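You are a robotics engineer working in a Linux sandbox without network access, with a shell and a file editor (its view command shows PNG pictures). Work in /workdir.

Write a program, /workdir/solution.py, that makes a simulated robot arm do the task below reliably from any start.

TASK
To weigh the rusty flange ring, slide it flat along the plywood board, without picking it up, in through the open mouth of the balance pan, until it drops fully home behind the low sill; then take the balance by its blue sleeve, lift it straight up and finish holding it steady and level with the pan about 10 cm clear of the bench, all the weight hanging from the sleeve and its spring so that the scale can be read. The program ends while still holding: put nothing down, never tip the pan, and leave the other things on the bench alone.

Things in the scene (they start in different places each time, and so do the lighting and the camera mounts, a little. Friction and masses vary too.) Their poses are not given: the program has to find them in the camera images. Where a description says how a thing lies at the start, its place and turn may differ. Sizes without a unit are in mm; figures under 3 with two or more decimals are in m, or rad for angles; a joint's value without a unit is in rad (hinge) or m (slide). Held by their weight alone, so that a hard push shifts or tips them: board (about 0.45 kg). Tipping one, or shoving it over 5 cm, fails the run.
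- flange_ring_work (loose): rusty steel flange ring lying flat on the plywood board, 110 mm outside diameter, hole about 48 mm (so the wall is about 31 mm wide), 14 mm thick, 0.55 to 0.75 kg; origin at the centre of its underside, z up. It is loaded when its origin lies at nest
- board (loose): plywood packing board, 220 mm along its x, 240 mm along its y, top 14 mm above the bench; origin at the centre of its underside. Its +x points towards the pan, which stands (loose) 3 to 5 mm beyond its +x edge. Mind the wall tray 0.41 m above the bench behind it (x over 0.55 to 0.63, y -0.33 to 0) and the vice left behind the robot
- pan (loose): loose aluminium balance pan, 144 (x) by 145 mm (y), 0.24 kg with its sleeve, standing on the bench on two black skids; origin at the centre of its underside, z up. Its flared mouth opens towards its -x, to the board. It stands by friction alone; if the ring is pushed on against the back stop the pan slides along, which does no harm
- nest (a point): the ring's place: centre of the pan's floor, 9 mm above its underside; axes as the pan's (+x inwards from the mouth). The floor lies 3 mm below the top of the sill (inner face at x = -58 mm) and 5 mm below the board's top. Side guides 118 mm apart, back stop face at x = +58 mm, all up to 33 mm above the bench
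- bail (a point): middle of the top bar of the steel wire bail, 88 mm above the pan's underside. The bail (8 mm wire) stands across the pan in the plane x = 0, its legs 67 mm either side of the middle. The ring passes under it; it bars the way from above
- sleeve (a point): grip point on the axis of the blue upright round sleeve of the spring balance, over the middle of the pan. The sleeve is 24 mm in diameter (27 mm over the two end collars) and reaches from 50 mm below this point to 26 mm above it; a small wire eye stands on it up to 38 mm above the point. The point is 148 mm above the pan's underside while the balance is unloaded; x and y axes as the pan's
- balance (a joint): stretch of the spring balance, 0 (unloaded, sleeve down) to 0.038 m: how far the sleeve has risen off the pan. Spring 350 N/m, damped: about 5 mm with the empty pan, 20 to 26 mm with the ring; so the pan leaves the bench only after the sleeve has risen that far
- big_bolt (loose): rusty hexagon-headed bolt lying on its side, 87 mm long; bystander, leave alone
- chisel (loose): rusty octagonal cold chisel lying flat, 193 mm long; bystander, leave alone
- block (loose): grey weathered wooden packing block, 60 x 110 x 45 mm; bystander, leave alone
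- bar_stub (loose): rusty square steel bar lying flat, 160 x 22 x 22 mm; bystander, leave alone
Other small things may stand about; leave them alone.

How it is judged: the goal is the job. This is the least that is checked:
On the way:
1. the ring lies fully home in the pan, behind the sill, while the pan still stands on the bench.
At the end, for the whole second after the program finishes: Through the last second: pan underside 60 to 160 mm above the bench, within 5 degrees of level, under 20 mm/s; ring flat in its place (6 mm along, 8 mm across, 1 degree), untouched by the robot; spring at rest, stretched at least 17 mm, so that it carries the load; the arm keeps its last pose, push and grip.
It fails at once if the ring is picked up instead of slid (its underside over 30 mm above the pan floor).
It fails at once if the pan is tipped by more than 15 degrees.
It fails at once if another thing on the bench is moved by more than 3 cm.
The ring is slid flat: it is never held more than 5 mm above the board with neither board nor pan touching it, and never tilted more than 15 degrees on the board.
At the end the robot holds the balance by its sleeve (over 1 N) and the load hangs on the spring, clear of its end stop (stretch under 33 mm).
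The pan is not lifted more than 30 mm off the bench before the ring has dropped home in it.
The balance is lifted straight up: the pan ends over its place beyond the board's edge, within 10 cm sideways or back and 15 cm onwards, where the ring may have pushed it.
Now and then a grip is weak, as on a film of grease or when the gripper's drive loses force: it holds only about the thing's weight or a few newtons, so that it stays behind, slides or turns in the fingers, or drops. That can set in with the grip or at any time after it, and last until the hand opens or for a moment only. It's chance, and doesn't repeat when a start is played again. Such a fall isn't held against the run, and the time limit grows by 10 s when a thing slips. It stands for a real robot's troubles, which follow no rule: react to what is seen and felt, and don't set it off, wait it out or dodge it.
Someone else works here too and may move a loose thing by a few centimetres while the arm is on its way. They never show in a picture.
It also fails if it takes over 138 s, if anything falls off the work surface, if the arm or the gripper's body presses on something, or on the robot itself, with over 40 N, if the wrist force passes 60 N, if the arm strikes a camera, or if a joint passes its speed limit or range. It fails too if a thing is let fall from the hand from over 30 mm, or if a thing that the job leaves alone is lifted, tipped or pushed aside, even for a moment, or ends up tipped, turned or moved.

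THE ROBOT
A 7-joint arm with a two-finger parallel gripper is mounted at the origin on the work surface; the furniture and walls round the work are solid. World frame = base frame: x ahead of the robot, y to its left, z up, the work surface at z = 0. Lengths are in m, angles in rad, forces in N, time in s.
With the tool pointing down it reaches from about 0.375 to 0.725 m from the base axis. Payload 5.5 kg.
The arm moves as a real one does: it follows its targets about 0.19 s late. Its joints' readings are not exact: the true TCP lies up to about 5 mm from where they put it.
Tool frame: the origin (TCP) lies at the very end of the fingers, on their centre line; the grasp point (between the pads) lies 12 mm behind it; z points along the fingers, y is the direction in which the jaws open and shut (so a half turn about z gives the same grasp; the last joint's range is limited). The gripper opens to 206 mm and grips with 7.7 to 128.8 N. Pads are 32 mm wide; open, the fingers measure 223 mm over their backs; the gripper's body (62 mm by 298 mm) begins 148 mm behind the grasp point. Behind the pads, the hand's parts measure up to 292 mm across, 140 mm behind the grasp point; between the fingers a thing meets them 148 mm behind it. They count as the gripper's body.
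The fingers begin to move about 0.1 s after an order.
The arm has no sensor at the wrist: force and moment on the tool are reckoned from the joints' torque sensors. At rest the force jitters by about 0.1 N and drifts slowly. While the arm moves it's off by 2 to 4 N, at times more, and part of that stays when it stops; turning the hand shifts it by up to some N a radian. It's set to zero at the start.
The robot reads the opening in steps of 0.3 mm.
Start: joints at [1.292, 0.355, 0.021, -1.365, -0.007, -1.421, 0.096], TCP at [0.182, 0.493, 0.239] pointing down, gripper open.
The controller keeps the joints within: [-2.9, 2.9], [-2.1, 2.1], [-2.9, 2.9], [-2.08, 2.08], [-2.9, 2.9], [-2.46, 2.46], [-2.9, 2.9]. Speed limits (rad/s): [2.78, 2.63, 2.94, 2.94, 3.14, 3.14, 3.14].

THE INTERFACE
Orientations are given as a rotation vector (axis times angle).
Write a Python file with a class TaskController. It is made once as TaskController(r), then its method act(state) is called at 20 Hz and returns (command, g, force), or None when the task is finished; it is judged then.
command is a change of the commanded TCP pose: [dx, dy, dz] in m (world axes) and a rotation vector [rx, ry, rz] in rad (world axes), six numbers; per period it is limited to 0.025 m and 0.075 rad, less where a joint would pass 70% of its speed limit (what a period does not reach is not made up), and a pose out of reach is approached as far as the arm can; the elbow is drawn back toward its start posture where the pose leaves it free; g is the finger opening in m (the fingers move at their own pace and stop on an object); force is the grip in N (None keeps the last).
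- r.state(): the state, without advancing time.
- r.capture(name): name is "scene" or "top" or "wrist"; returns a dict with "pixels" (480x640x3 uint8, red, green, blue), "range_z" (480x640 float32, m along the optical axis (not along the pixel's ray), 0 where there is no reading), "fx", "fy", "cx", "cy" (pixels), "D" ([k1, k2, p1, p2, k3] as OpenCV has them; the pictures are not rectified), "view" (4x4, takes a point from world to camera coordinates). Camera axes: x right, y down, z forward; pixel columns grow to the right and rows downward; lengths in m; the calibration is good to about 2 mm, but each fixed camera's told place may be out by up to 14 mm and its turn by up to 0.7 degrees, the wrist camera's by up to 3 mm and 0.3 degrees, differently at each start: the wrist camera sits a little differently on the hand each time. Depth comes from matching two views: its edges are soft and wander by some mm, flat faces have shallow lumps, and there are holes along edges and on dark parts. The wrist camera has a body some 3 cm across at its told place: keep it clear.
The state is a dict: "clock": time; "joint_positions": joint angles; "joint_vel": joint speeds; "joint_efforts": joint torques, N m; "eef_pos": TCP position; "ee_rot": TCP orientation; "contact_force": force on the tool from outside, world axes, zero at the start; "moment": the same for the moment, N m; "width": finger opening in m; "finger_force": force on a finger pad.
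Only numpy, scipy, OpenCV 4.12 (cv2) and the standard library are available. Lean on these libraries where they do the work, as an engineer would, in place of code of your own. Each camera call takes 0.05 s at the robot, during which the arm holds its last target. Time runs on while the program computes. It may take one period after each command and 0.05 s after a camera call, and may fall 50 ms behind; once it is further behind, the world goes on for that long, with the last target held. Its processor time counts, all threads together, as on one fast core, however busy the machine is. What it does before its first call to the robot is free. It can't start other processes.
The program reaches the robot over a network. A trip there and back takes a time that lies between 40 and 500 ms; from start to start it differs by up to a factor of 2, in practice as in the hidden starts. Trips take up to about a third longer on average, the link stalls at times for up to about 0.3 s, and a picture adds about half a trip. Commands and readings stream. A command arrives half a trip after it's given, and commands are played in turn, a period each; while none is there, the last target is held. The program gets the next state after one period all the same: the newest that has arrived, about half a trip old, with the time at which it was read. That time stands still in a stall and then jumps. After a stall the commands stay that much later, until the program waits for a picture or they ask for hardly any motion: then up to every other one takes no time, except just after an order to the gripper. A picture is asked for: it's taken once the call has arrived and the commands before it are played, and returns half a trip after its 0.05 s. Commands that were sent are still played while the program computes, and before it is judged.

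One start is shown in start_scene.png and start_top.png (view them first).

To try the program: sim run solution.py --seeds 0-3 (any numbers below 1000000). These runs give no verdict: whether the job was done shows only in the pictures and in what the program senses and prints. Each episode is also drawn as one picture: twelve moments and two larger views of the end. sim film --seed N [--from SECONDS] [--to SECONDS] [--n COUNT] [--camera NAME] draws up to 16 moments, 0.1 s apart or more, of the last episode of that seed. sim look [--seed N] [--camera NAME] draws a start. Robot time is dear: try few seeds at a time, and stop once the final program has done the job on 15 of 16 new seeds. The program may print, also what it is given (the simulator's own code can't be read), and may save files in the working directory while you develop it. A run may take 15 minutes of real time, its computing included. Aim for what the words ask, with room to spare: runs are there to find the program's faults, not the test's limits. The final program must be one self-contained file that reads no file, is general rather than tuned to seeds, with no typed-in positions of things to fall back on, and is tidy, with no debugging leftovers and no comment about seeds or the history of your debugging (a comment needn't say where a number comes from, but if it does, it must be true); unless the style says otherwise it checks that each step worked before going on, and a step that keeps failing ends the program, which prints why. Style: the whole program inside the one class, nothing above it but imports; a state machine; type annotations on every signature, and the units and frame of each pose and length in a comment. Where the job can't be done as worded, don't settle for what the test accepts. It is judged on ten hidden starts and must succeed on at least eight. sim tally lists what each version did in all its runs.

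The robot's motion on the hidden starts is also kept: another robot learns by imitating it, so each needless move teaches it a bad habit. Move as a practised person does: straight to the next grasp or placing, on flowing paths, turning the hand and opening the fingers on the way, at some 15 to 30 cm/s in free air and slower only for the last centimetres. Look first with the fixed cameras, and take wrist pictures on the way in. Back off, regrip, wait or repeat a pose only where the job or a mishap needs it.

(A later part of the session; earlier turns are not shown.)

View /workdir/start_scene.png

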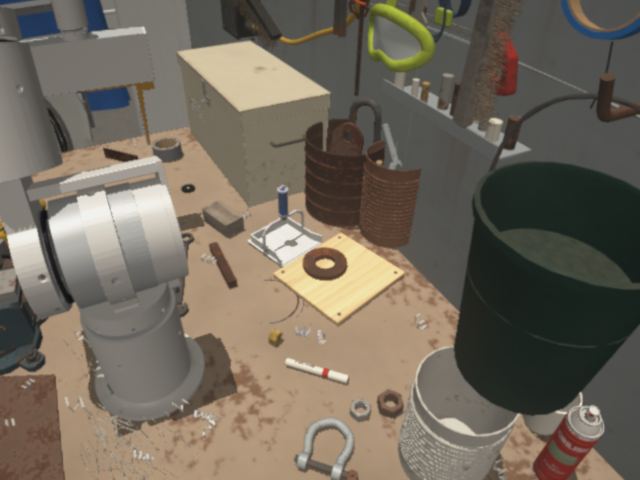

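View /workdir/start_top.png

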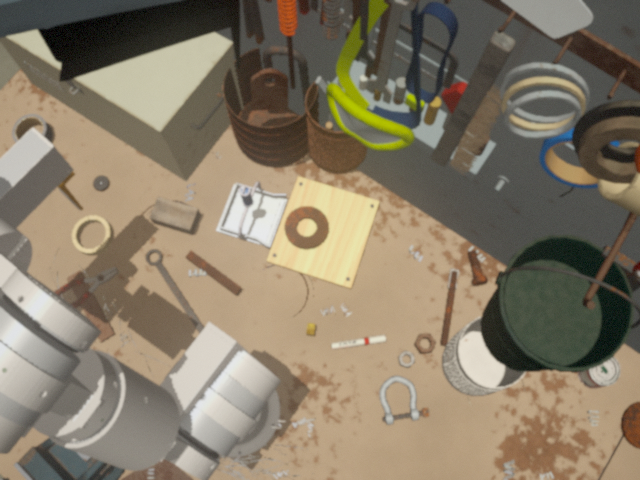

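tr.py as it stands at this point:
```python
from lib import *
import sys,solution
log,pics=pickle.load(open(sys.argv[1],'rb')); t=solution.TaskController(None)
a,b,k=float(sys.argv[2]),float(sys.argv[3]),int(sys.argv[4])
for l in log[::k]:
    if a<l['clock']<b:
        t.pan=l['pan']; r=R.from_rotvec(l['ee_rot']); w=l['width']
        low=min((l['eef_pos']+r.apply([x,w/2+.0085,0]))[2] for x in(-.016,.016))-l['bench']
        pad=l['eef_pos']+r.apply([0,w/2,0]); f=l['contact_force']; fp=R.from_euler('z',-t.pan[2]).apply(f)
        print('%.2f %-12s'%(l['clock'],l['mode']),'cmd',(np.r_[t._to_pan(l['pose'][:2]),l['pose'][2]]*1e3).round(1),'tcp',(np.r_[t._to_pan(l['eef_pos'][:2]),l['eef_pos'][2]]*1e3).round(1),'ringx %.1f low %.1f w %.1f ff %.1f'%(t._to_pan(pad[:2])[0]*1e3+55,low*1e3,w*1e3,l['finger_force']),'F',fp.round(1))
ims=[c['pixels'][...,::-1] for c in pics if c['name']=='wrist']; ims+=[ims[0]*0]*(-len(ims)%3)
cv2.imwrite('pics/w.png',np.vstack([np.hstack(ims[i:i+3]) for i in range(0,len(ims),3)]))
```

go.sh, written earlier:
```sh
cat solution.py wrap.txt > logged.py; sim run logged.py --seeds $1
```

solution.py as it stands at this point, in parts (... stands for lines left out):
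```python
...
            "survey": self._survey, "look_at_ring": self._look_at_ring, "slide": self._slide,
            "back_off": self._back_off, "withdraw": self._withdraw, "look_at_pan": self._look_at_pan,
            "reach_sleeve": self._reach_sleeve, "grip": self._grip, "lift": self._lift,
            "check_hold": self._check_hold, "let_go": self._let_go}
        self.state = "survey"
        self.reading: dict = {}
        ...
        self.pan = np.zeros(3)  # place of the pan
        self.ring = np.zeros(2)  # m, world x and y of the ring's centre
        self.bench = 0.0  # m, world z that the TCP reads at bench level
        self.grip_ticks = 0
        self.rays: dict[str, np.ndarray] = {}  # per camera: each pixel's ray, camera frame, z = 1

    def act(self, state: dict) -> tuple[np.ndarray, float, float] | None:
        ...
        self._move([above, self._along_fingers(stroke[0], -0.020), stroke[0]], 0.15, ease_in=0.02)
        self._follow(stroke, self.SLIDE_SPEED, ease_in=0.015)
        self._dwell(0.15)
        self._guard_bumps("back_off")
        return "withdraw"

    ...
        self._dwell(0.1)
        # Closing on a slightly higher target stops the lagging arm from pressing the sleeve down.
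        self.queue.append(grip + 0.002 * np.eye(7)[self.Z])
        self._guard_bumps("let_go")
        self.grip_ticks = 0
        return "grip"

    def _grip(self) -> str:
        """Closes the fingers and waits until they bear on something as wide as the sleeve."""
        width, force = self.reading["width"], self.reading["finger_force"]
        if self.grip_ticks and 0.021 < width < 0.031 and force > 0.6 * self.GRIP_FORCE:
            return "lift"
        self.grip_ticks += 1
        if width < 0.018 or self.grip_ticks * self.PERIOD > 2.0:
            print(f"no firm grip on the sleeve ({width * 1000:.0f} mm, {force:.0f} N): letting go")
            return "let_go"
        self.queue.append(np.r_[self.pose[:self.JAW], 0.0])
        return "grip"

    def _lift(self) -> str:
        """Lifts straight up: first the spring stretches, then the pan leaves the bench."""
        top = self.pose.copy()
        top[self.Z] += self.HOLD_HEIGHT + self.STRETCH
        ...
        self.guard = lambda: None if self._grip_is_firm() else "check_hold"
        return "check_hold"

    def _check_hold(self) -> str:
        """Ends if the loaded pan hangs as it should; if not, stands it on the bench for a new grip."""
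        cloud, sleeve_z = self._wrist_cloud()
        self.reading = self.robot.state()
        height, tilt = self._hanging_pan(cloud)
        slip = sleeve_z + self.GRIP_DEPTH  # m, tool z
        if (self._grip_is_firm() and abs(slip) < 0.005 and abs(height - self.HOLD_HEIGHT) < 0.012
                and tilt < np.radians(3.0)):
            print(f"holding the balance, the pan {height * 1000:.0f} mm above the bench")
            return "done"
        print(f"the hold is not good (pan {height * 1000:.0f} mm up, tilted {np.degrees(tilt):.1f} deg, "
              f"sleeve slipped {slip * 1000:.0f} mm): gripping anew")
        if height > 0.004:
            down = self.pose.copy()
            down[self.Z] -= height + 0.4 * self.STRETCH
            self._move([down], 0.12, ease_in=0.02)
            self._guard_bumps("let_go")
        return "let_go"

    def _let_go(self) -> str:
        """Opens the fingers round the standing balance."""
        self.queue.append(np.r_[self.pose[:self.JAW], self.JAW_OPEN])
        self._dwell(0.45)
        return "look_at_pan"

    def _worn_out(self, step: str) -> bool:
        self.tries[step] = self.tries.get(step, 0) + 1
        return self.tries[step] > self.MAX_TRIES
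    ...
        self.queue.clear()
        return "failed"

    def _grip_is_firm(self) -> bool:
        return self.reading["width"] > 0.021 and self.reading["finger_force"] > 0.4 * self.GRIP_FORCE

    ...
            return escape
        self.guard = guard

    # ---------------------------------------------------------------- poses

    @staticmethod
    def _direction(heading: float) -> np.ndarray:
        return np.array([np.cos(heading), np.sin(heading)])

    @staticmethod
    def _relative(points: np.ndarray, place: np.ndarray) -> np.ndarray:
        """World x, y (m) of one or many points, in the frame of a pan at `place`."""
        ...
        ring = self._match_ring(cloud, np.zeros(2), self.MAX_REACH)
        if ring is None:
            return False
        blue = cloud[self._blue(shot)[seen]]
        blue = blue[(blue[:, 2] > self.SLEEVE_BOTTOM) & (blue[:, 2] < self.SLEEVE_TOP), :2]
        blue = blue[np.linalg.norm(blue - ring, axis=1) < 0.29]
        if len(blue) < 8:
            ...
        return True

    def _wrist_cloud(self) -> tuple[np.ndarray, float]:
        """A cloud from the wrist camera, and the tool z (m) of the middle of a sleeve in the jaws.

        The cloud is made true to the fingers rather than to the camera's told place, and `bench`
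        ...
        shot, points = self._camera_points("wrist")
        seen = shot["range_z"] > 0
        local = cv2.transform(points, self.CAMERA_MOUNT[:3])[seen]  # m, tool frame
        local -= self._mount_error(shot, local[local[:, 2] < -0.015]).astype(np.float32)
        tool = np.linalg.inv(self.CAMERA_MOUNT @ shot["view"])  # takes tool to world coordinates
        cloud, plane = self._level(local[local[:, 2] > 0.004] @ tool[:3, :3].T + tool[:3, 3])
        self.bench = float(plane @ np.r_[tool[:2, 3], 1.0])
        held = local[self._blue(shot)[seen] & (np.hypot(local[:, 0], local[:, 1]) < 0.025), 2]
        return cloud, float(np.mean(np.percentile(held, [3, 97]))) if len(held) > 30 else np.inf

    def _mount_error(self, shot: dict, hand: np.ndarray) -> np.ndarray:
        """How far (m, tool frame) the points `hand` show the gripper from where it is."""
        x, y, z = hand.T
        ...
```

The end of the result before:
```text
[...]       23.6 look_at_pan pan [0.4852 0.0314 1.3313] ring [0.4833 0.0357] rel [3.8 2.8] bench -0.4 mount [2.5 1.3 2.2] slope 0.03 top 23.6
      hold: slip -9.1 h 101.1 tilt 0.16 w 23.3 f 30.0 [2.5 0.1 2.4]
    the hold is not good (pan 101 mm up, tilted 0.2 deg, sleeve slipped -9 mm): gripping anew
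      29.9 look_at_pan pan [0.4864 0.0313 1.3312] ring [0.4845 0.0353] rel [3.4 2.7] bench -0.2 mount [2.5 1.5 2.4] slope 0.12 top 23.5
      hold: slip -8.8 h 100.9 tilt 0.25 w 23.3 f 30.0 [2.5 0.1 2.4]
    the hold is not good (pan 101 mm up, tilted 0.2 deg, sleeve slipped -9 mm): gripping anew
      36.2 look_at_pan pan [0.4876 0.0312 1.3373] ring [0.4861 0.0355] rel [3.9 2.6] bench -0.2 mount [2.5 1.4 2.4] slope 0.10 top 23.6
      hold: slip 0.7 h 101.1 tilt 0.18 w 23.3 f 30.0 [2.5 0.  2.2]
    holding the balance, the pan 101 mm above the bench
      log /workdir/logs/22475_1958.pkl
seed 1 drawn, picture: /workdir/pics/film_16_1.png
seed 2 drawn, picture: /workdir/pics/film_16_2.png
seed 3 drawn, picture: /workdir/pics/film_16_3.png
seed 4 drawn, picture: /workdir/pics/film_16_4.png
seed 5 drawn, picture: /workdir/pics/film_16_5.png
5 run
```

```bash
cd /workdir; python3 - <<'E'
s=open('solution.py').read()
def rep(a,b):
    global s
    assert s.count(a)==1,a
    s=s.replace(a,b)
def between(a,b,new):
    global s
    i=s.index(a); j=s.index(b,i); s=s[:i]+new+s[j:]
between("    def _grip(self)","    def _lift(self)",'''    def _grip(self) -> str:
        """Closes the fingers until they bear on something as wide as the sleeve."""
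        width, force = self.reading["width"], self.reading["finger_force"]
        self.grip_ticks += 1
        self.shut_ticks += width < 0.03
        if self._grip_is_firm() and width < 0.03:
            return "lift"
        if self.shut_ticks * self.PERIOD > 0.45 or self.grip_ticks * self.PERIOD > 2.5:
            print(f"no firm grip on the sleeve ({width * 1000:.0f} mm, {force:.0f} N): letting go")
            return "let_go"
        self.queue.append(np.r_[self.pose[:self.JAW], 0.0])
        return "grip"

''')
between("    def _check_hold(self)","    def _let_go(self)",'''    def _check_hold(self) -> str:
        """Ends if the loaded pan hangs as it should; if not, stands it on the bench for a new grip."""
        cloud, tcp_z = self._wrist_cloud()
        height, tilt = self._hanging_pan(cloud)
        self.reading = self.robot.state()
        if self._grip_is_firm() and abs(height - self.HOLD_HEIGHT) < 0.007 and tilt < np.radians(3.0):
            print(f"holding the balance, the pan {height * 1000:.0f} mm above the bench")
            return "done"
        print(f"the hold is not good (pan {height * 1000:.0f} mm up, tilted {np.degrees(tilt):.1f} deg, "
              f"grip {self.reading['finger_force']:.0f} N): gripping anew")
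        if not self._sleeve_in_jaws():
            return "rise"
        down = self.pose.copy()
        down[self.Z] = tcp_z - (height + 0.4 * self.STRETCH if height > 0.004 else 0.0)
        self._move([down], 0.10, ease_in=0.015)
        self._dwell(0.1)
        bumped = self._bump_guard("let_go")
        self.guard = lambda: bumped() if self._sleeve_in_jaws() else "rise"
        return "let_go"

''')
rep('''    def _worn_out(self''','''    def _rise(self) -> str:
        """Opens the empty hand and takes it straight up, clear of the sleeve."""
        self.pose[self.JAW] = self.JAW_OPEN
        self._move([self._raised()], self.FREE_SPEED, acceleration=1.0)
        self._dwell(0.35)
        return "look_at_pan"

    def _worn_out(self''')
between("    def _grip_is_firm(self)","    # ---------------------------------------------------------------- poses",'''    def _sleeve_in_jaws(self) -> bool:
        return self.reading["width"] > 0.02

    def _grip_is_firm(self) -> bool:
        return self._sleeve_in_jaws() and self.reading["finger_force"] > 0.6 * self.GRIP_FORCE

    def _bump_guard(self, escape: str) -> Callable[[], str | None]:
        """A guard that names the state `escape` if the hand runs into something."""
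        rest = np.array(self.robot.state()["contact_force"])  # N, world

        def guard() -> str | None:
            if np.linalg.norm(self.reading["contact_force"] - rest) < self.BUMP_FORCE:
                return None
            print("the hand has run into something: stopping")
            return escape
        return guard

''')
rep('self._guard_bumps("back_off")','self.guard = self._bump_guard("back_off")')
rep('''        self._guard_bumps("let_go")
        self.grip_ticks = 0
''','''        self.guard = self._bump_guard("rise")
        self.grip_ticks = self.shut_ticks = 0
''')
rep("        self.grip_ticks = 0\n","        self.grip_ticks = self.shut_ticks = 0  # periods since the order to close, and seen closed\n        self.mount_error = np.zeros(3)  # m, tool frame: offset of what the wrist camera shows\n")
rep('"let_go": self._let_go}','"let_go": self._let_go, "rise": self._rise}')
rep("and the tool z (m) of the middle of a sleeve in the jaws.","and the TCP's world z (m) when it was taken.")
rep('''        local -= self._mount_error(shot, local[local[:, 2] < -0.015]).astype(np.float32)
''','''        if self.pose[self.JAW] > self.JAW_CAGE:  # both pads are in full view
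            self.mount_error = self._mount_error(shot, local[local[:, 2] < -0.015])
        local = local - self.mount_error
''')
between("        held = local[","    def _mount_error","        return cloud, float(tool[2, 3])\n\n")
between("    @staticmethod\n    def _blue","    @staticmethod\n    def _fit_plane","")
rep("        blue = cloud[self._blue(shot)[seen]]\n","        hsv = cv2.cvtColor(shot[\"pixels\"], cv2.COLOR_RGB2HSV)\n        blue = cloud[cv2.inRange(hsv, (98, 50, 20), (128, 255, 255))[seen] > 0]\n")
open('solution.py','w').write(s)
w=open('wrap.txt').read().replace("slip %.1f h","z %.1f h").replace("(z+s.GRIP_DEPTH)*1e3","z*1e3"); open('wrap.txt','w').write(w)
E
sim film --seed 2 --from 4 --to 11 --n 12 --camera top
```

```bash
cd /workdir; sh go.sh 10-15
```

```text
picture: /workdir/pics/part_0_2.png
```

```text
seed 10: ran (17.77 s, 0.33 s of it while the program computed)
  peaks (forces smoothed over 0.04 s; joint_speed as a share of its limit): {'wrist_N': 9.8, 'joint_speed': 0.27}
  printed:
      rough scene True [ 5.3780e-01 -6.0000e-04  1.3787e+00] [ 0.477 -0.183]
      4.6 look_at_ring pan [ 0.5261 -0.0054  1.3838] ring [ 0.4687 -0.1881] rel [-190.2   22.4] bench 0.9 mount [-1.1 -1.4  2.4] slope 0.04 top 28.3
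      10.9 look_at_pan pan [ 0.5265 -0.0055  1.3354] ring [ 0.5219 -0.0039] rel [0.4 4.8] bench 1.1 mount [-1.1 -1.5  2.4] slope 0.36 top 23.3
      hold: z 232.2 h 100.9 tilt 0.75 w 23.3 f 30.0 [-1.1 -1.5  2.4]
    holding the balance, the pan 101 mm above the bench
      log /workdir/logs/22605_2044.pkl
seed 11: ran (17.48 s, 0.3 s of it while the program computed)
  peaks (forces smoothed over 0.04 s; joint_speed as a share of its limit): {'wrist_N': 10.95, 'joint_speed': 0.18}
  printed:
      rough scene True [0.4663 0.1168 1.3446] [ 0.462 -0.048]
      4.3 look_at_ring pan [0.479  0.1239 1.3151] ring [ 0.4723 -0.0445] rel [-164.6  -36.1] bench -0.4 mount [-2.   1.5  2.6] slope 0.05 top 28.5
      10.7 look_at_pan pan [0.4798 0.1209 1.2983] ring [0.4775 0.1242] rel [2.6 3.1] bench -0.6 mount [-2.   1.5  2.4] slope 0.23 top 23.3
      hold: z 230.0 h 98.4 tilt 0.21 w 23.3 f 30.0 [-2.   1.5  2.4]
    holding the balance, the pan 98 mm above the bench
      log /workdir/logs/22607_2050.pkl
seed 12: ran (16.58 s, 0.31 s of it while the program computed)
  peaks (forces smoothed over 0.04 s; joint_speed as a share of its limit): {'wrist_N': 10.38, 'joint_speed': 0.22}
  printed:
      rough scene True [0.4841 0.0819 1.5346] [ 0.468 -0.123]
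      4.1 look_at_ring pan [0.4735 0.0801 1.5436] ring [ 0.4597 -0.1224] rel [-202.8    8.3] bench -1.7 mount [ 0.9  0.2 -0.2] slope 0.14 top 28.6
      10.4 look_at_pan pan [0.4732 0.0796 1.4902] ring [0.4685 0.0829] rel [2.9 5. ] bench -2.5 mount [ 0.9  0.1 -0.2] slope 0.22 top 23.6
      hold: z 228.1 h 100.4 tilt 0.16 w 23.3 f 30.0 [ 0.9  0.1 -0.2]
    holding the balance, the pan 100 mm above the bench
      log /workdir/logs/22606_2047.pkl
seed 13: ran (17.26 s, 0.32 s of it while the program computed)
  peaks (forces smoothed over 0.04 s; joint_speed as a share of its limit): {'wrist_N': 9.99, 'joint_speed': 0.25}
  printed:
      rough scene True [0.4705 0.033  1.4971] [ 0.393 -0.18 ]
      4.3 look_at_ring pan [0.4683 0.0351 1.4761] ring [ 0.3942 -0.1818] rel [-222.9   53.3] bench 0.8 mount [ 0.2  2.4 -0.4] slope 0.06 top 28.3
      10.9 look_at_pan pan [0.468  0.0337 1.4662] ring [0.4637 0.0363] rel [2.1 4.5] bench 1.0 mount [ 0.2  2.6 -0.4] slope 0.14 top 23.3
      hold: z 231.5 h 100.5 tilt 0.18 w 23.3 f 30.0 [ 0.2  2.6 -0.4]
    holding the balance, the pan 100 mm above the bench
      log /workdir/logs/22604_2049.pkl
seed 14: ran (24.08 s, 0.47 s of it while the program computed)
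  peaks (forces smoothed over 0.04 s; joint_speed as a share of its limit): {'wrist_N': 21.95, 'joint_speed': 0.2}
  printed:
      rough scene True [0.4638 0.092  1.4179] [ 0.42  -0.066]
      4.2 look_at_ring pan [0.4674 0.084  1.4201] ring [ 0.4239 -0.0782] rel [-166.9   18.7] bench -1.6 mount [-1.3  0.9  1.2] slope 0.05 top 28.6
    the hand has run into something: stopping
      8.2 look_at_ring pan [0.4844 0.118  1.392 ] ring [0.4541 0.0027] rel [-118.9    9.3] bench -1.5 mount [-1.3  1.   1.4] slope 0.03 top 28.6
    the hand has run into something: stopping
      12.2 look_at_ring pan [0.5002 0.1513 1.3696] ring [0.4764 0.0643] rel [-90.   6.] bench -1.6 mount [-1.3  1.   1.4] slope 0.03 top 28.5
      17.5 look_at_pan pan [0.5011 0.1499 1.3374] ring [0.5012 0.1537] rel [3.7 0.9] bench -1.9 mount [-1.3  1.1  1.4] slope 0.96 top 23.0
      hold: z 228.8 h 98.0 tilt 1.19 w 23.3 f 30.0 [-1.3  1.1  1.4]
    holding the balance, the pan 98 mm above the bench
      log /workdir/logs/22642_2079.pkl
seed 15: ran (18.53 s, 0.28 s of it while the program computed)
  peaks (forces smoothed over 0.04 s; joint_speed as a share of its limit): {'wrist_N': 9.83, 'joint_speed': 0.22}
  printed:
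      rough scene True [0.4748 0.0589 1.3885] [ 0.444 -0.15 ]
      4.5 look_at_ring pan [0.4705 0.0669 1.3779] ring [ 0.4385 -0.1473] rel [-216.4   -9.7] bench 1.6 mount [ 1.1 -2.4 -1.2] slope 0.06 top 28.2
      11.2 look_at_pan pan [0.4703 0.0648 1.3716] ring [0.4706 0.0677] rel [2.9 0.2] bench 2.4 mount [ 1.1 -2.1 -1.2] slope 0.08 top 23.2
      hold: z 233.0 h 100.3 tilt 0.24 w 23.3 f 30.0 [ 1.1 -2.1 -1.2]
    holding the balance, the pan 100 mm above the bench
      log /workdir/logs/22636_2082.pkl
seed 10 drawn, picture: /workdir/pics/film_22_10.png
seed 11 drawn, picture: /workdir/pics/film_22_11.png
seed 12 drawn, picture: /workdir/pics/film_22_12.png
seed 13 drawn, picture: /workdir/pics/film_22_13.png
seed 14 drawn, picture: /workdir/pics/film_22_14.png
seed 15 drawn, picture: /workdir/pics/film_22_15.png
6 run
```

View /workdir/pics/part_0_2.png

```bash
cd /workdir; python3 tr.py logs/22642_2079.pkl 5 17 2; sim film --seed 14 --from 6 --to 9 --n 12 --camera wrist
```

View /workdir/pics/w.png

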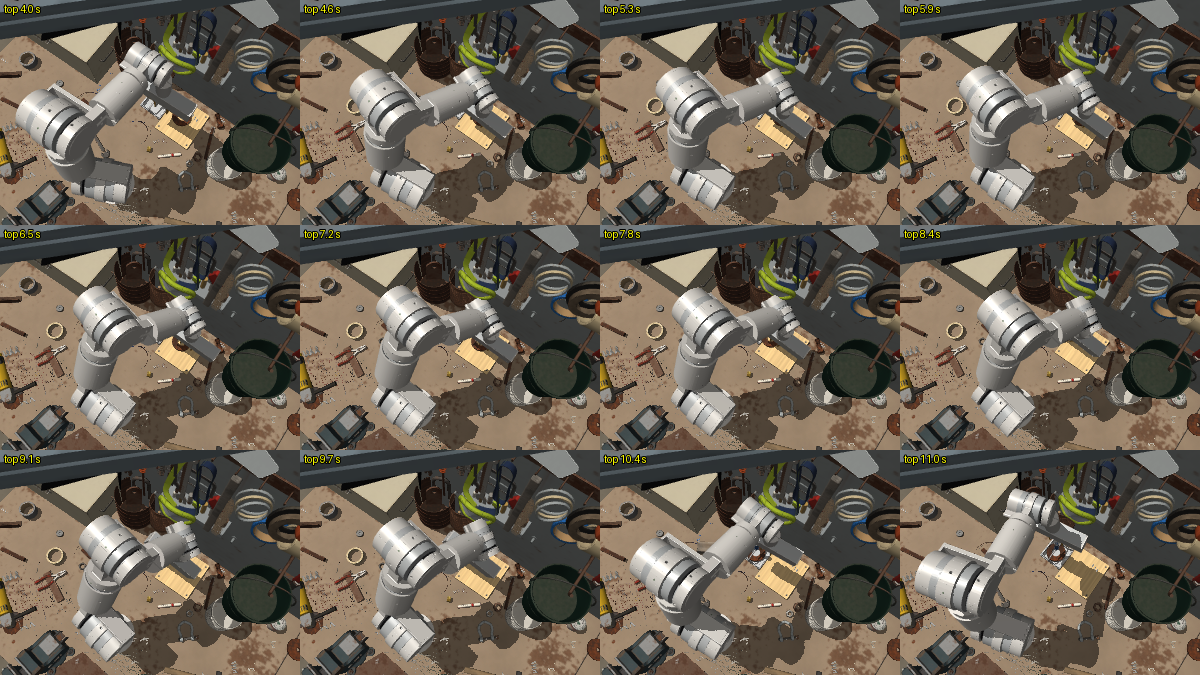

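```text
5.11 withdraw     cmd [-198.6   20.4   51.7] tcp [-174.7   30.7   75.5] ringx -148.6 low 74.3 w 57.9 ff 0.0 F [ 1.1 -0.4  1.4]
5.22 withdraw     cmd [-201.9   18.7   42.2] tcp [-174.9   30.5   75.2] ringx -148.7 low 74.0 w 57.9 ff 0.0 F [ 1.4 -0.2  1.5]
5.33 withdraw     cmd [-201.7   18.7   36.3] tcp [-176.    29.4   73.3] ringx -149.9 low 72.2 w 57.9 ff 0.0 F [2.3 0.4 1.3]
5.41 withdraw     cmd [-201.5   18.7   32.4] tcp [-179.8   28.5   69.5] ringx -153.7 low 68.6 w 57.9 ff 0.0 F [1.7 0.1 0.9]
5.52 withdraw     cmd [-201.4   18.7   28.6] tcp [-187.9   27.4   61.4] ringx -161.8 low 60.9 w 57.9 ff 0.0 F [ 0.4 -0.5 -0.4]
5.62 withdraw     cmd [-201.2   18.7   24.7] tcp [-195.    24.5   53.6] ringx -169.0 low 53.4 w 57.9 ff 0.0 F [ 1.   0.9 -2.3]
5.72 withdraw     cmd [-201.1   18.7   20.8] tcp [-200.    20.1   45.9] ringx -173.9 low 45.9 w 57.9 ff 0.0 F [ 0.3 -0.4 -1.9]
5.81 withdraw     cmd [-200.9   18.7   17.2] tcp [-201.7   16.5   40.5] ringx -175.6 low 40.6 w 57.9 ff 0.0 F [ 0.3 -0.9 -1.1]
5.92 withdraw     cmd [-200.4   18.4   16.7] tcp [-201.9   16.5   35.2] ringx -175.8 low 35.3 w 57.9 ff 0.0 F [-0.1 -0.9 -0. ]
6.02 withdraw     cmd [-196.4   15.8   16.6] tcp [-201.9   17.9   31.4] ringx -175.8 low 31.6 w 57.9 ff 0.0 F [-0.7 -1.2  0.8]
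6.12 withdraw     cmd [-188.3   11.1   16.8] tcp [-201.9   18.4   27.5] ringx -175.8 low 27.7 w 57.9 ff 0.0 F [-0.6 -0.9  1.1]
6.19 withdraw     cmd [-178.9    6.7   17.3] tcp [-201.4   18.2   24.5] ringx -175.3 low 24.6 w 57.9 ff 0.0 F [ 0.3 -1.1  0.6]
6.31 withdraw     cmd [-169.2    3.1   17.8] tcp [-200.9   18.4   20. ] ringx -174.8 low 20.1 w 57.9 ff 0.0 F [ 0.4 -0.1  1.1]
6.42 withdraw     cmd [-159.2    0.4   18.3] tcp [-200.    18.9   17.5] ringx -172.4 low 17.7 w 54.8 ff 0.0 F [-0.4 -0.1  0.7]
6.53 withdraw     cmd [-149.    -1.5   18.7] tcp [-197.    18.5   16.3] ringx -164.9 low 16.6 w 45.7 ff 6.0 F [-3.3  1.9  1.2]
6.62 withdraw     cmd [-138.7   -2.6   19.2] tcp [-191.3   13.6   16.1] ringx -157.4 low 16.2 w 42.4 ff 1.2 F [-2.6  1.8 -0.5]
6.72 withdraw     cmd [-129.    -2.9   19.7] tcp [-181.8    7.4   16.9] ringx -147.9 low 16.4 w 42.1 ff 1.8 F [ 0.1  1.9 -3.8]
6.83 withdraw     cmd [-119.8   -2.9   20.5] tcp [-172.3    3.8   16.5] ringx -138.3 low 15.7 w 42.1 ff 1.8 F [-3.3  1.2  1.7]
6.91 look_at_ring cmd [-115.4   -2.9   21.4] tcp [-165.     2.7   16.1] ringx -130.9 low 15.0 w 42.1 ff 9.0 F [-9.3  3.1 16.4]
7.00 look_at_ring cmd [-116.3   -2.8   25.9] tcp [-156.7    1.1   16.5] ringx -122.6 low 15.0 w 42.1 ff 4.6 F [-7.7  3.1  6.3]
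7.10 look_at_ring cmd [-118.5   -2.3   34.7] tcp [-145.9   -0.4   16.9] ringx -111.8 low 14.9 w 42.1 ff 4.5 F [-7.   3.   4.2]
7.16 look_at_ring cmd [-123.2   -0.8   47.1] tcp [-139.6   -1.1   17.2] ringx -105.5 low 14.9 w 42.1 ff 4.4 F [-7.2  2.   4.8]
7.33 look_at_ring cmd [-130.5    2.    58.9] tcp [-123.2   -2.    18.2] ringx -89.0 low 14.9 w 42.1 ff 3.0 F [-4.2  0.4  1.9]
7.40 look_at_ring cmd [-140.4    6.4   67.4] tcp [-118.4   -2.    19. ] ringx -84.2 low 15.3 w 42.1 ff 0.7 F [-1.1  0.5 -2.9]
7.51 look_at_ring cmd [-151.9   11.9   71.3] tcp [-116.5   -1.    22.1] ringx -82.3 low 18.3 w 42.1 ff 0.9 F [-1.2  0.5 -5.3]
7.62 look_at_ring cmd [-163.9   17.8   72.1] tcp [-114.8   -1.    29.3] ringx -80.5 low 25.3 w 42.1 ff 0.6 F [-0.4  1.8 -5.4]
7.72 look_at_ring cmd [-175.    23.4   72.7] tcp [-116.4   -1.3   41. ] ringx -82.5 low 36.9 w 42.9 ff 0.0 F [ 2.   0.3 -4.7]
7.80 look_at_ring cmd [-182.6   27.2   73.1] tcp [-121.9   -1.1   50.5] ringx -88.5 low 46.5 w 43.8 ff 0.0 F [ 1.3  1.2 -3. ]
7.90 look_at_ring cmd [-186.4   29.1   73.4] tcp [-132.8    1.    61.7] ringx -100.3 low 57.9 w 45.7 ff 0.0 F [1.8 0.2 0.4]
7.99 look_at_ring cmd [-186.9   29.3   73.4] tcp [-144.1    3.8   69.1] ringx -112.9 low 65.5 w 48.2 ff 0.0 F [ 2.4 -0.9 -0.9]
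8.10 look_at_ring cmd [-186.9   29.3   73.4] tcp [-156.5    8.3   73.3] ringx -126.9 low 70.2 w 51.2 ff 0.0 F [ 2.9 -1.7  0.4]
8.84 withdraw     cmd [-221.9   33.9   72.7] tcp [-223.5   34.7   73.7] ringx -197.3 low 72.4 w 57.9 ff 0.0 F [3.2 2.5 0.7]
8.94 withdraw     cmd [-215.3   31.4   70.8] tcp [-223.5   34.7   73.8] ringx -197.4 low 72.4 w 57.9 ff 0.0 F [3.2 2.6 0.5]
9.04 withdraw     cmd [-204.2   27.2   67.5] tcp [-223.5   34.7   73.8] ringx -197.4 low 72.4 w 57.9 ff 0.0 F [3.1 2.4 0.4]
9.14 withdraw     cmd [-190.9   22.3   63.3] tcp [-223.5   34.6   73.8] ringx -197.4 low 72.5 w 57.9 ff 0.0 F [3.  2.3 0.4]
9.22 withdraw     cmd [-177.8   17.4   58.7] tcp [-223.5   34.6   73.8] ringx -197.4 low 72.5 w 57.9 ff 0.0 F [3.1 2.3 0.9]
9.34 withdraw     cmd [-164.9   12.6   53.4] tcp [-223.4   34.    73.8] ringx -197.3 low 72.4 w 57.9 ff 0.0 F [1.9 3.2 0.9]
9.44 withdraw     cmd [-155.9    9.4   46.6] tcp [-219.1   32.8   72.8] ringx -193.0 low 71.3 w 57.9 ff 0.0 F [-1.   2.5  1.7]
9.53 withdraw     cmd [-155.2    9.3   39.5] tcp [-208.7   29.8   69.5] ringx -182.6 low 67.9 w 57.9 ff 0.0 F [0.8 2.7 0.9]
9.63 withdraw     cmd [-154.7    9.3   35.5] tcp [-194.1   23.9   64.9] ringx -167.9 low 63.1 w 57.9 ff 0.0 F [0.8 1.6 1.4]
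9.73 withdraw     cmd [-154.3    9.3   31.6] tcp [-180.1   17.9   59.9] ringx -153.9 low 57.9 w 57.9 ff 0.0 F [0.4 2.1 2.2]
9.82 withdraw     cmd [-153.9    9.3   27.6] tcp [-168.3   13.5   54.9] ringx -142.1 low 52.7 w 57.9 ff 0.0 F [ 0.8  1.9 -0.1]
9.93 withdraw     cmd [-153.5    9.3   23.6] tcp [-158.4    9.5   48. ] ringx -132.2 low 45.6 w 57.9 ff 0.0 F [ 1.7  2.3 -1.1]
10.00 withdraw     cmd [-153.1    9.3   19.9] tcp [-155.7    7.2   44.2] ringx -129.5 low 41.7 w 57.9 ff 0.0 F [ 2.9  2.5 -0.1]
10.12 withdraw     cmd [-153.     8.8   19.2] tcp [-154.     6.7   38.2] ringx -127.8 low 35.7 w 57.9 ff 0.0 F [1.6 1.  0.4]
10.22 withdraw     cmd [-151.5    4.8   19. ] tcp [-153.1    8.3   34. ] ringx -126.9 low 31.5 w 57.9 ff 0.0 F [0.7 1.1 0.5]
10.32 withdraw     cmd [-144.3    0.2   19.1] tcp [-152.1    9.2   29.8] ringx -125.9 low 27.3 w 57.9 ff 0.0 F [1.3 0.7 0.1]
10.43 withdraw     cmd [-134.4   -2.    19.5] tcp [-151.9    9.    25.5] ringx -125.7 low 23.0 w 57.9 ff 0.0 F [0.2 1.2 0. ]
10.50 withdraw     cmd [-125.5   -2.7   20.2] tcp [-152.1    9.    22.7] ringx -125.9 low 20.2 w 57.9 ff 0.0 F [ 0.7  1.  -0.3]
10.62 withdraw     cmd [-116.5   -2.9   20.9] tcp [-152.4    8.7   20. ] ringx -124.8 low 17.6 w 55.1 ff 0.0 F [0.1 1.6 0.1]
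10.74 withdraw     cmd [-107.6   -2.9   21.6] tcp [-150.2    4.9   19.5] ringx -117.3 low 17.4 w 44.6 ff 0.0 F [-0.5  1.7 -0.6]
10.84 withdraw     cmd [-98.7  -2.9  22.3] tcp [-144.4    2.4   19. ] ringx -110.4 low 16.7 w 42.4 ff 1.7 F [-3.7  2.8  1.7]
10.94 withdraw     cmd [-89.8  -2.9  23. ] tcp [-135.1    1.5   18.3] ringx -101.0 low 15.6 w 42.1 ff 1.5 F [-1.   0.1  2.8]
11.04 look_at_ring cmd [-85.5  -2.8  23.9] tcp [-127.6    1.1   17.7] ringx -93.4 low 14.5 w 42.1 ff 9.2 F [-7.5  3.  16.6]
11.14 look_at_ring cmd [-86.7  -2.7  28.3] tcp [-122.    -0.5   18.1] ringx -87.8 low 14.4 w 42.1 ff 7.8 F [-8.4  3.9 12.3]
11.24 look_at_ring cmd [-89.4  -2.2  37. ] tcp [-113.5   -2.3   18.9] ringx -79.2 low 14.5 w 42.1 ff 4.5 F [-6.2  3.   5.5]
11.33 look_at_ring cmd [-94.3  -0.8  49.4] tcp [-105.1   -4.    19.6] ringx -70.7 low 14.5 w 42.1 ff 3.2 F [-4.7  2.1  0.9]
11.40 look_at_ring cmd [-100.9    1.8   61.1] tcp [-99.   -4.7  20.1] ringx -64.5 low 14.6 w 42.1 ff 2.0 F [-3.2  0.2 -1.9]
11.54 look_at_ring cmd [-109.2    6.    69.4] tcp [-88.4  -3.7  22.1] ringx -53.8 low 15.8 w 42.1 ff 0.7 F [-1.   0.1 -2.7]
11.64 look_at_ring cmd [-117.9   11.4   72.5] tcp [-87.3  -1.6  25.1] ringx -52.7 low 18.8 w 42.1 ff 0.9 F [-1.4 -1.  -4.3]
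11.72 look_at_ring cmd [-126.5   17.1   72.9] tcp [-85.7   0.3  30.5] ringx -51.0 low 24.0 w 42.1 ff 0.6 F [-0.4 -0.1 -4.9]
11.83 look_at_ring cmd [-133.4   21.6   73.3] tcp [-88.3  -0.   42.2] ringx -54.0 low 35.6 w 42.9 ff 0.0 F [ 2.4  0.7 -3.6]
11.93 look_at_ring cmd [-137.5   24.3   73.4] tcp [-97.3  -1.   54.9] ringx -63.8 low 48.5 w 44.3 ff 0.0 F [ 1.7  0.7 -3. ]
12.03 look_at_ring cmd [-138.9   25.2   73.5] tcp [-105.9    1.    65.4] ringx -73.6 low 59.5 w 46.5 ff 0.0 F [ 1.9 -0.5 -2. ]
12.12 look_at_ring cmd [-138.9   25.2   73.5] tcp [-112.8    2.9   72.3] ringx -82.0 low 66.9 w 49.3 ff 0.0 F [ 2.5  0.1 -1.1]
12.21 withdraw     cmd [-174.7   30.7   73.3] tcp [-154.8   12.    75.7] ringx -125.5 low 71.1 w 52.1 ff 0.0 F [ 2.4 -0.3 -1.1]
12.90 withdraw     cmd [-170.9   28.7   71.8] tcp [-175.1   30.1   74.7] ringx -148.9 low 73.3 w 57.9 ff 0.0 F [ 3.2 -0.1  0.3]
13.01 withdraw     cmd [-163.4   24.6   68.8] tcp [-175.3   30.3   74.6] ringx -149.1 low 73.2 w 57.9 ff 0.0 F [3.3 0.  0.2]
13.10 withdraw     cmd [-152.6   18.8   64.1] tcp [-175.1   30.4   74.5] ringx -148.9 low 73.1 w 57.9 ff 0.0 F [3.3 0.1 0.3]
13.23 withdraw     cmd [-141.4   12.8   58.6] tcp [-174.8   30.4   74.5] ringx -148.7 low 73.1 w 57.9 ff 0.0 F [2.9 0.2 0.1]
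13.33 withdraw     cmd [-131.3    7.6   52.2] tcp [-174.8   30.3   74.3] ringx -148.7 low 72.8 w 57.9 ff 0.0 F [2.9 0.3 0.8]
13.43 withdraw     cmd [-128.     6.3   44.1] tcp [-171.5   30.6   72. ] ringx -145.4 low 70.4 w 57.9 ff 0.0 F [0.1 2.1 0.2]
13.53 withdraw     cmd [-127.3    6.2   39.3] tcp [-162.9   27.    68.7] ringx -136.8 low 66.5 w 57.9 ff 0.0 F [ 0.   2.6 -0.1]
13.62 withdraw     cmd [-126.6    6.2   35.3] tcp [-151.5   19.4   64.3] ringx -125.3 low 61.4 w 57.9 ff 0.0 F [ 0.1  1.9 -0.2]
13.73 withdraw     cmd [-126.     6.2   31.4] tcp [-140.6   12.1   58.5] ringx -114.3 low 54.8 w 57.9 ff 0.0 F [ 0.5 -0.5  0.6]
13.83 withdraw     cmd [-125.4    6.1   27.5] tcp [-133.3    7.5   51.8] ringx -106.9 low 47.6 w 57.9 ff 0.0 F [ 1.4  0.6 -0.5]
13.93 withdraw     cmd [-124.8    6.1   23.6] tcp [-129.7    4.9   45.9] ringx -103.3 low 41.6 w 57.9 ff 0.0 F [1.3 0.6 0.3]
14.01 withdraw     cmd [-124.4    6.    21.3] tcp [-127.9    3.5   42. ] ringx -101.5 low 37.6 w 57.9 ff 0.0 F [ 1.3 -0.1  0.8]
14.11 withdraw     cmd [-123.9    3.9   21. ] tcp [-126.8    4.3   37.8] ringx -100.4 low 33.3 w 57.9 ff 0.0 F [ 1.6 -0.2  0.2]
14.22 withdraw     cmd [-119.1   -0.1   20.6] tcp [-126.     5.5   33.2] ringx -99.6 low 28.8 w 57.9 ff 0.0 F [ 2.1  0.3 -0.1]
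14.31 withdraw     cmd [-110.3   -2.2   21.4] tcp [-125.2    5.8   29.7] ringx -98.8 low 25.2 w 57.9 ff 0.0 F [ 2.  -0.3 -0.2]
14.41 withdraw     cmd [-101.2   -2.8   22.1] tcp [-124.6    5.8   26.5] ringx -98.2 low 22.0 w 57.9 ff 0.0 F [ 2.2 -0.7 -0.5]
14.53 withdraw     cmd [-92.   -2.8  22.8] tcp [-124.     5.8   23.2] ringx -97.4 low 18.7 w 57.6 ff 0.0 F [ 2.1  0.2 -1.5]
14.62 withdraw     cmd [-82.8  -2.8  23.5] tcp [-123.3    4.9   21.9] ringx -94.7 low 17.7 w 53.5 ff 0.0 F [ 1.4  0.5 -1.5]
14.72 withdraw     cmd [-73.2  -2.8  24.1] tcp [-120.7    2.1   21.5] ringx -87.8 low 17.7 w 44.9 ff 0.0 F [ 0.5  0.4 -0.7]
14.83 withdraw     cmd [-63.6  -2.8  24.7] tcp [-113.6   -0.5   21.1] ringx -79.4 low 16.8 w 42.4 ff 1.6 F [-3.   0.7  0.9]
14.90 withdraw     cmd [-54.   -2.8  25.2] tcp [-108.1   -1.3   20.8] ringx -73.8 low 16.2 w 42.1 ff 1.4 F [-3.   0.2  1.3]
15.01 withdraw     cmd [-46.7  -2.8  25.6] tcp [-98.8  -1.5  20.6] ringx -64.4 low 15.2 w 42.1 ff 1.4 F [-3.8  0.3  2.1]
15.13 withdraw     cmd [-42.6  -2.8  24.7] tcp [-87.7  -1.7  21.4] ringx -53.1 low 15.2 w 42.1 ff 0.7 F [-2.7  0.3 -2.5]
15.22 withdraw     cmd [-38.6  -2.8  24. ] tcp [-79.   -2.   22.7] ringx -44.3 low 15.8 w 42.1 ff 0.7 F [-1.8  0.6 -2.4]
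15.32 withdraw     cmd [-34.7  -2.8  23.8] tcp [-69.1  -2.5  24. ] ringx -34.3 low 16.5 w 42.1 ff 0.7 F [-1.5 -0.  -1.9]
15.41 withdraw     cmd [-30.9  -2.8  23.8] tcp [-60.9  -2.7  24.9] ringx -26.0 low 16.9 w 42.1 ff 0.6 F [-1.5  0.3 -1.9]
15.52 withdraw     cmd [-30.3  -2.8  23.8] tcp [-51.5  -3.1  26.1] ringx -16.4 low 17.5 w 42.1 ff 0.5 F [-0.8  0.2 -1.4]
15.60 withdraw     cmd [-30.3  -2.8  23.8] tcp [-46.7  -3.7  26.8] ringx -11.5 low 17.9 w 42.1 ff 0.5 F [-1.3  0.3 -1.2]
15.73 look_at_pan  cmd [-31.4  -2.7  25.8] tcp [-43.   -5.   26.9] ringx -7.8 low 17.9 w 42.1 ff 0.7 F [-3.   0.2  0.8]
15.80 look_at_pan  cmd [-34.5  -2.6  32.1] tcp [-40.9  -4.6  26.2] ringx -5.7 low 17.2 w 42.1 ff 0.8 F [-2.8 -0.2  1.9]
15.87 look_at_pan  cmd [-39.3  -2.3  42.6] tcp [-37.9  -3.3  25.2] ringx -2.7 low 16.2 w 42.1 ff 0.6 F [-1.2  1.6 -1.1]
15.98 look_at_pan  cmd [-45.1  -2.1  57. ] tcp [-32.9  -0.8  23.7] ringx 2.3 low 14.7 w 42.1 ff 0.8 F [-0.8  1.3  0.4]
16.07 look_at_pan  cmd [-51.3  -1.8  74.7] tcp [-30.7  -0.5  23.5] ringx 4.5 low 14.5 w 42.1 ff 0.8 F [-0.5  2.1  0.3]
16.07 look_at_pan  cmd [-57.2  -1.7  95.2] tcp [-30.7  -0.5  23.5] ringx 4.5 low 14.5 w 42.1 ff 0.8 F [-0.5  2.1  0.3]
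16.33 look_at_pan  cmd [-62.1  -1.6 115.5] tcp [-29.8  -1.8  26.5] ringx 5.5 low 17.5 w 42.1 ff 0.4 F [ 0.6  0.3 -4. ]
16.43 look_at_pan  cmd [-66.   -1.6 134.8] tcp [-32.8  -1.2  34.7] ringx 2.4 low 25.6 w 42.1 ff 0.0 F [ 1.3  1.2 -2.3]
16.52 look_at_pan  cmd [-69.1  -1.6 153.4] tcp [-37.1  -3.3  41.9] ringx -1.9 low 32.8 w 42.1 ff 0.0 F [ 0.5  0.1 -2.1]
16.63 look_at_pan  cmd [-69.6  -1.7 171.7] tcp [-42.5  -1.6  51.3] ringx -7.3 low 42.5 w 42.1 ff 0.0 F [ 2.3  0.7 -3.8]
16.68 look_at_pan  cmd [-65.2  -1.7 189.4] tcp [-45.4  -0.7  57.8] ringx -10.3 low 49.1 w 42.1 ff 0.0 F [ 2.2  0.3 -3.4]
16.82 look_at_pan  cmd [-53.2  -1.8 203.7] tcp [-53.2  -0.8  81.2] ringx -18.2 low 73.2 w 42.1 ff 0.0 F [ 0.1  1.2 -1.8]
16.89 look_at_pan  cmd [-36.   -1.8 210.5] tcp [-57.   -1.6  96.5] ringx -22.0 low 89.0 w 42.1 ff 0.0 F [-0.7 -0.2 -1.1]
picture: /workdir/pics/part_1_14.png
```

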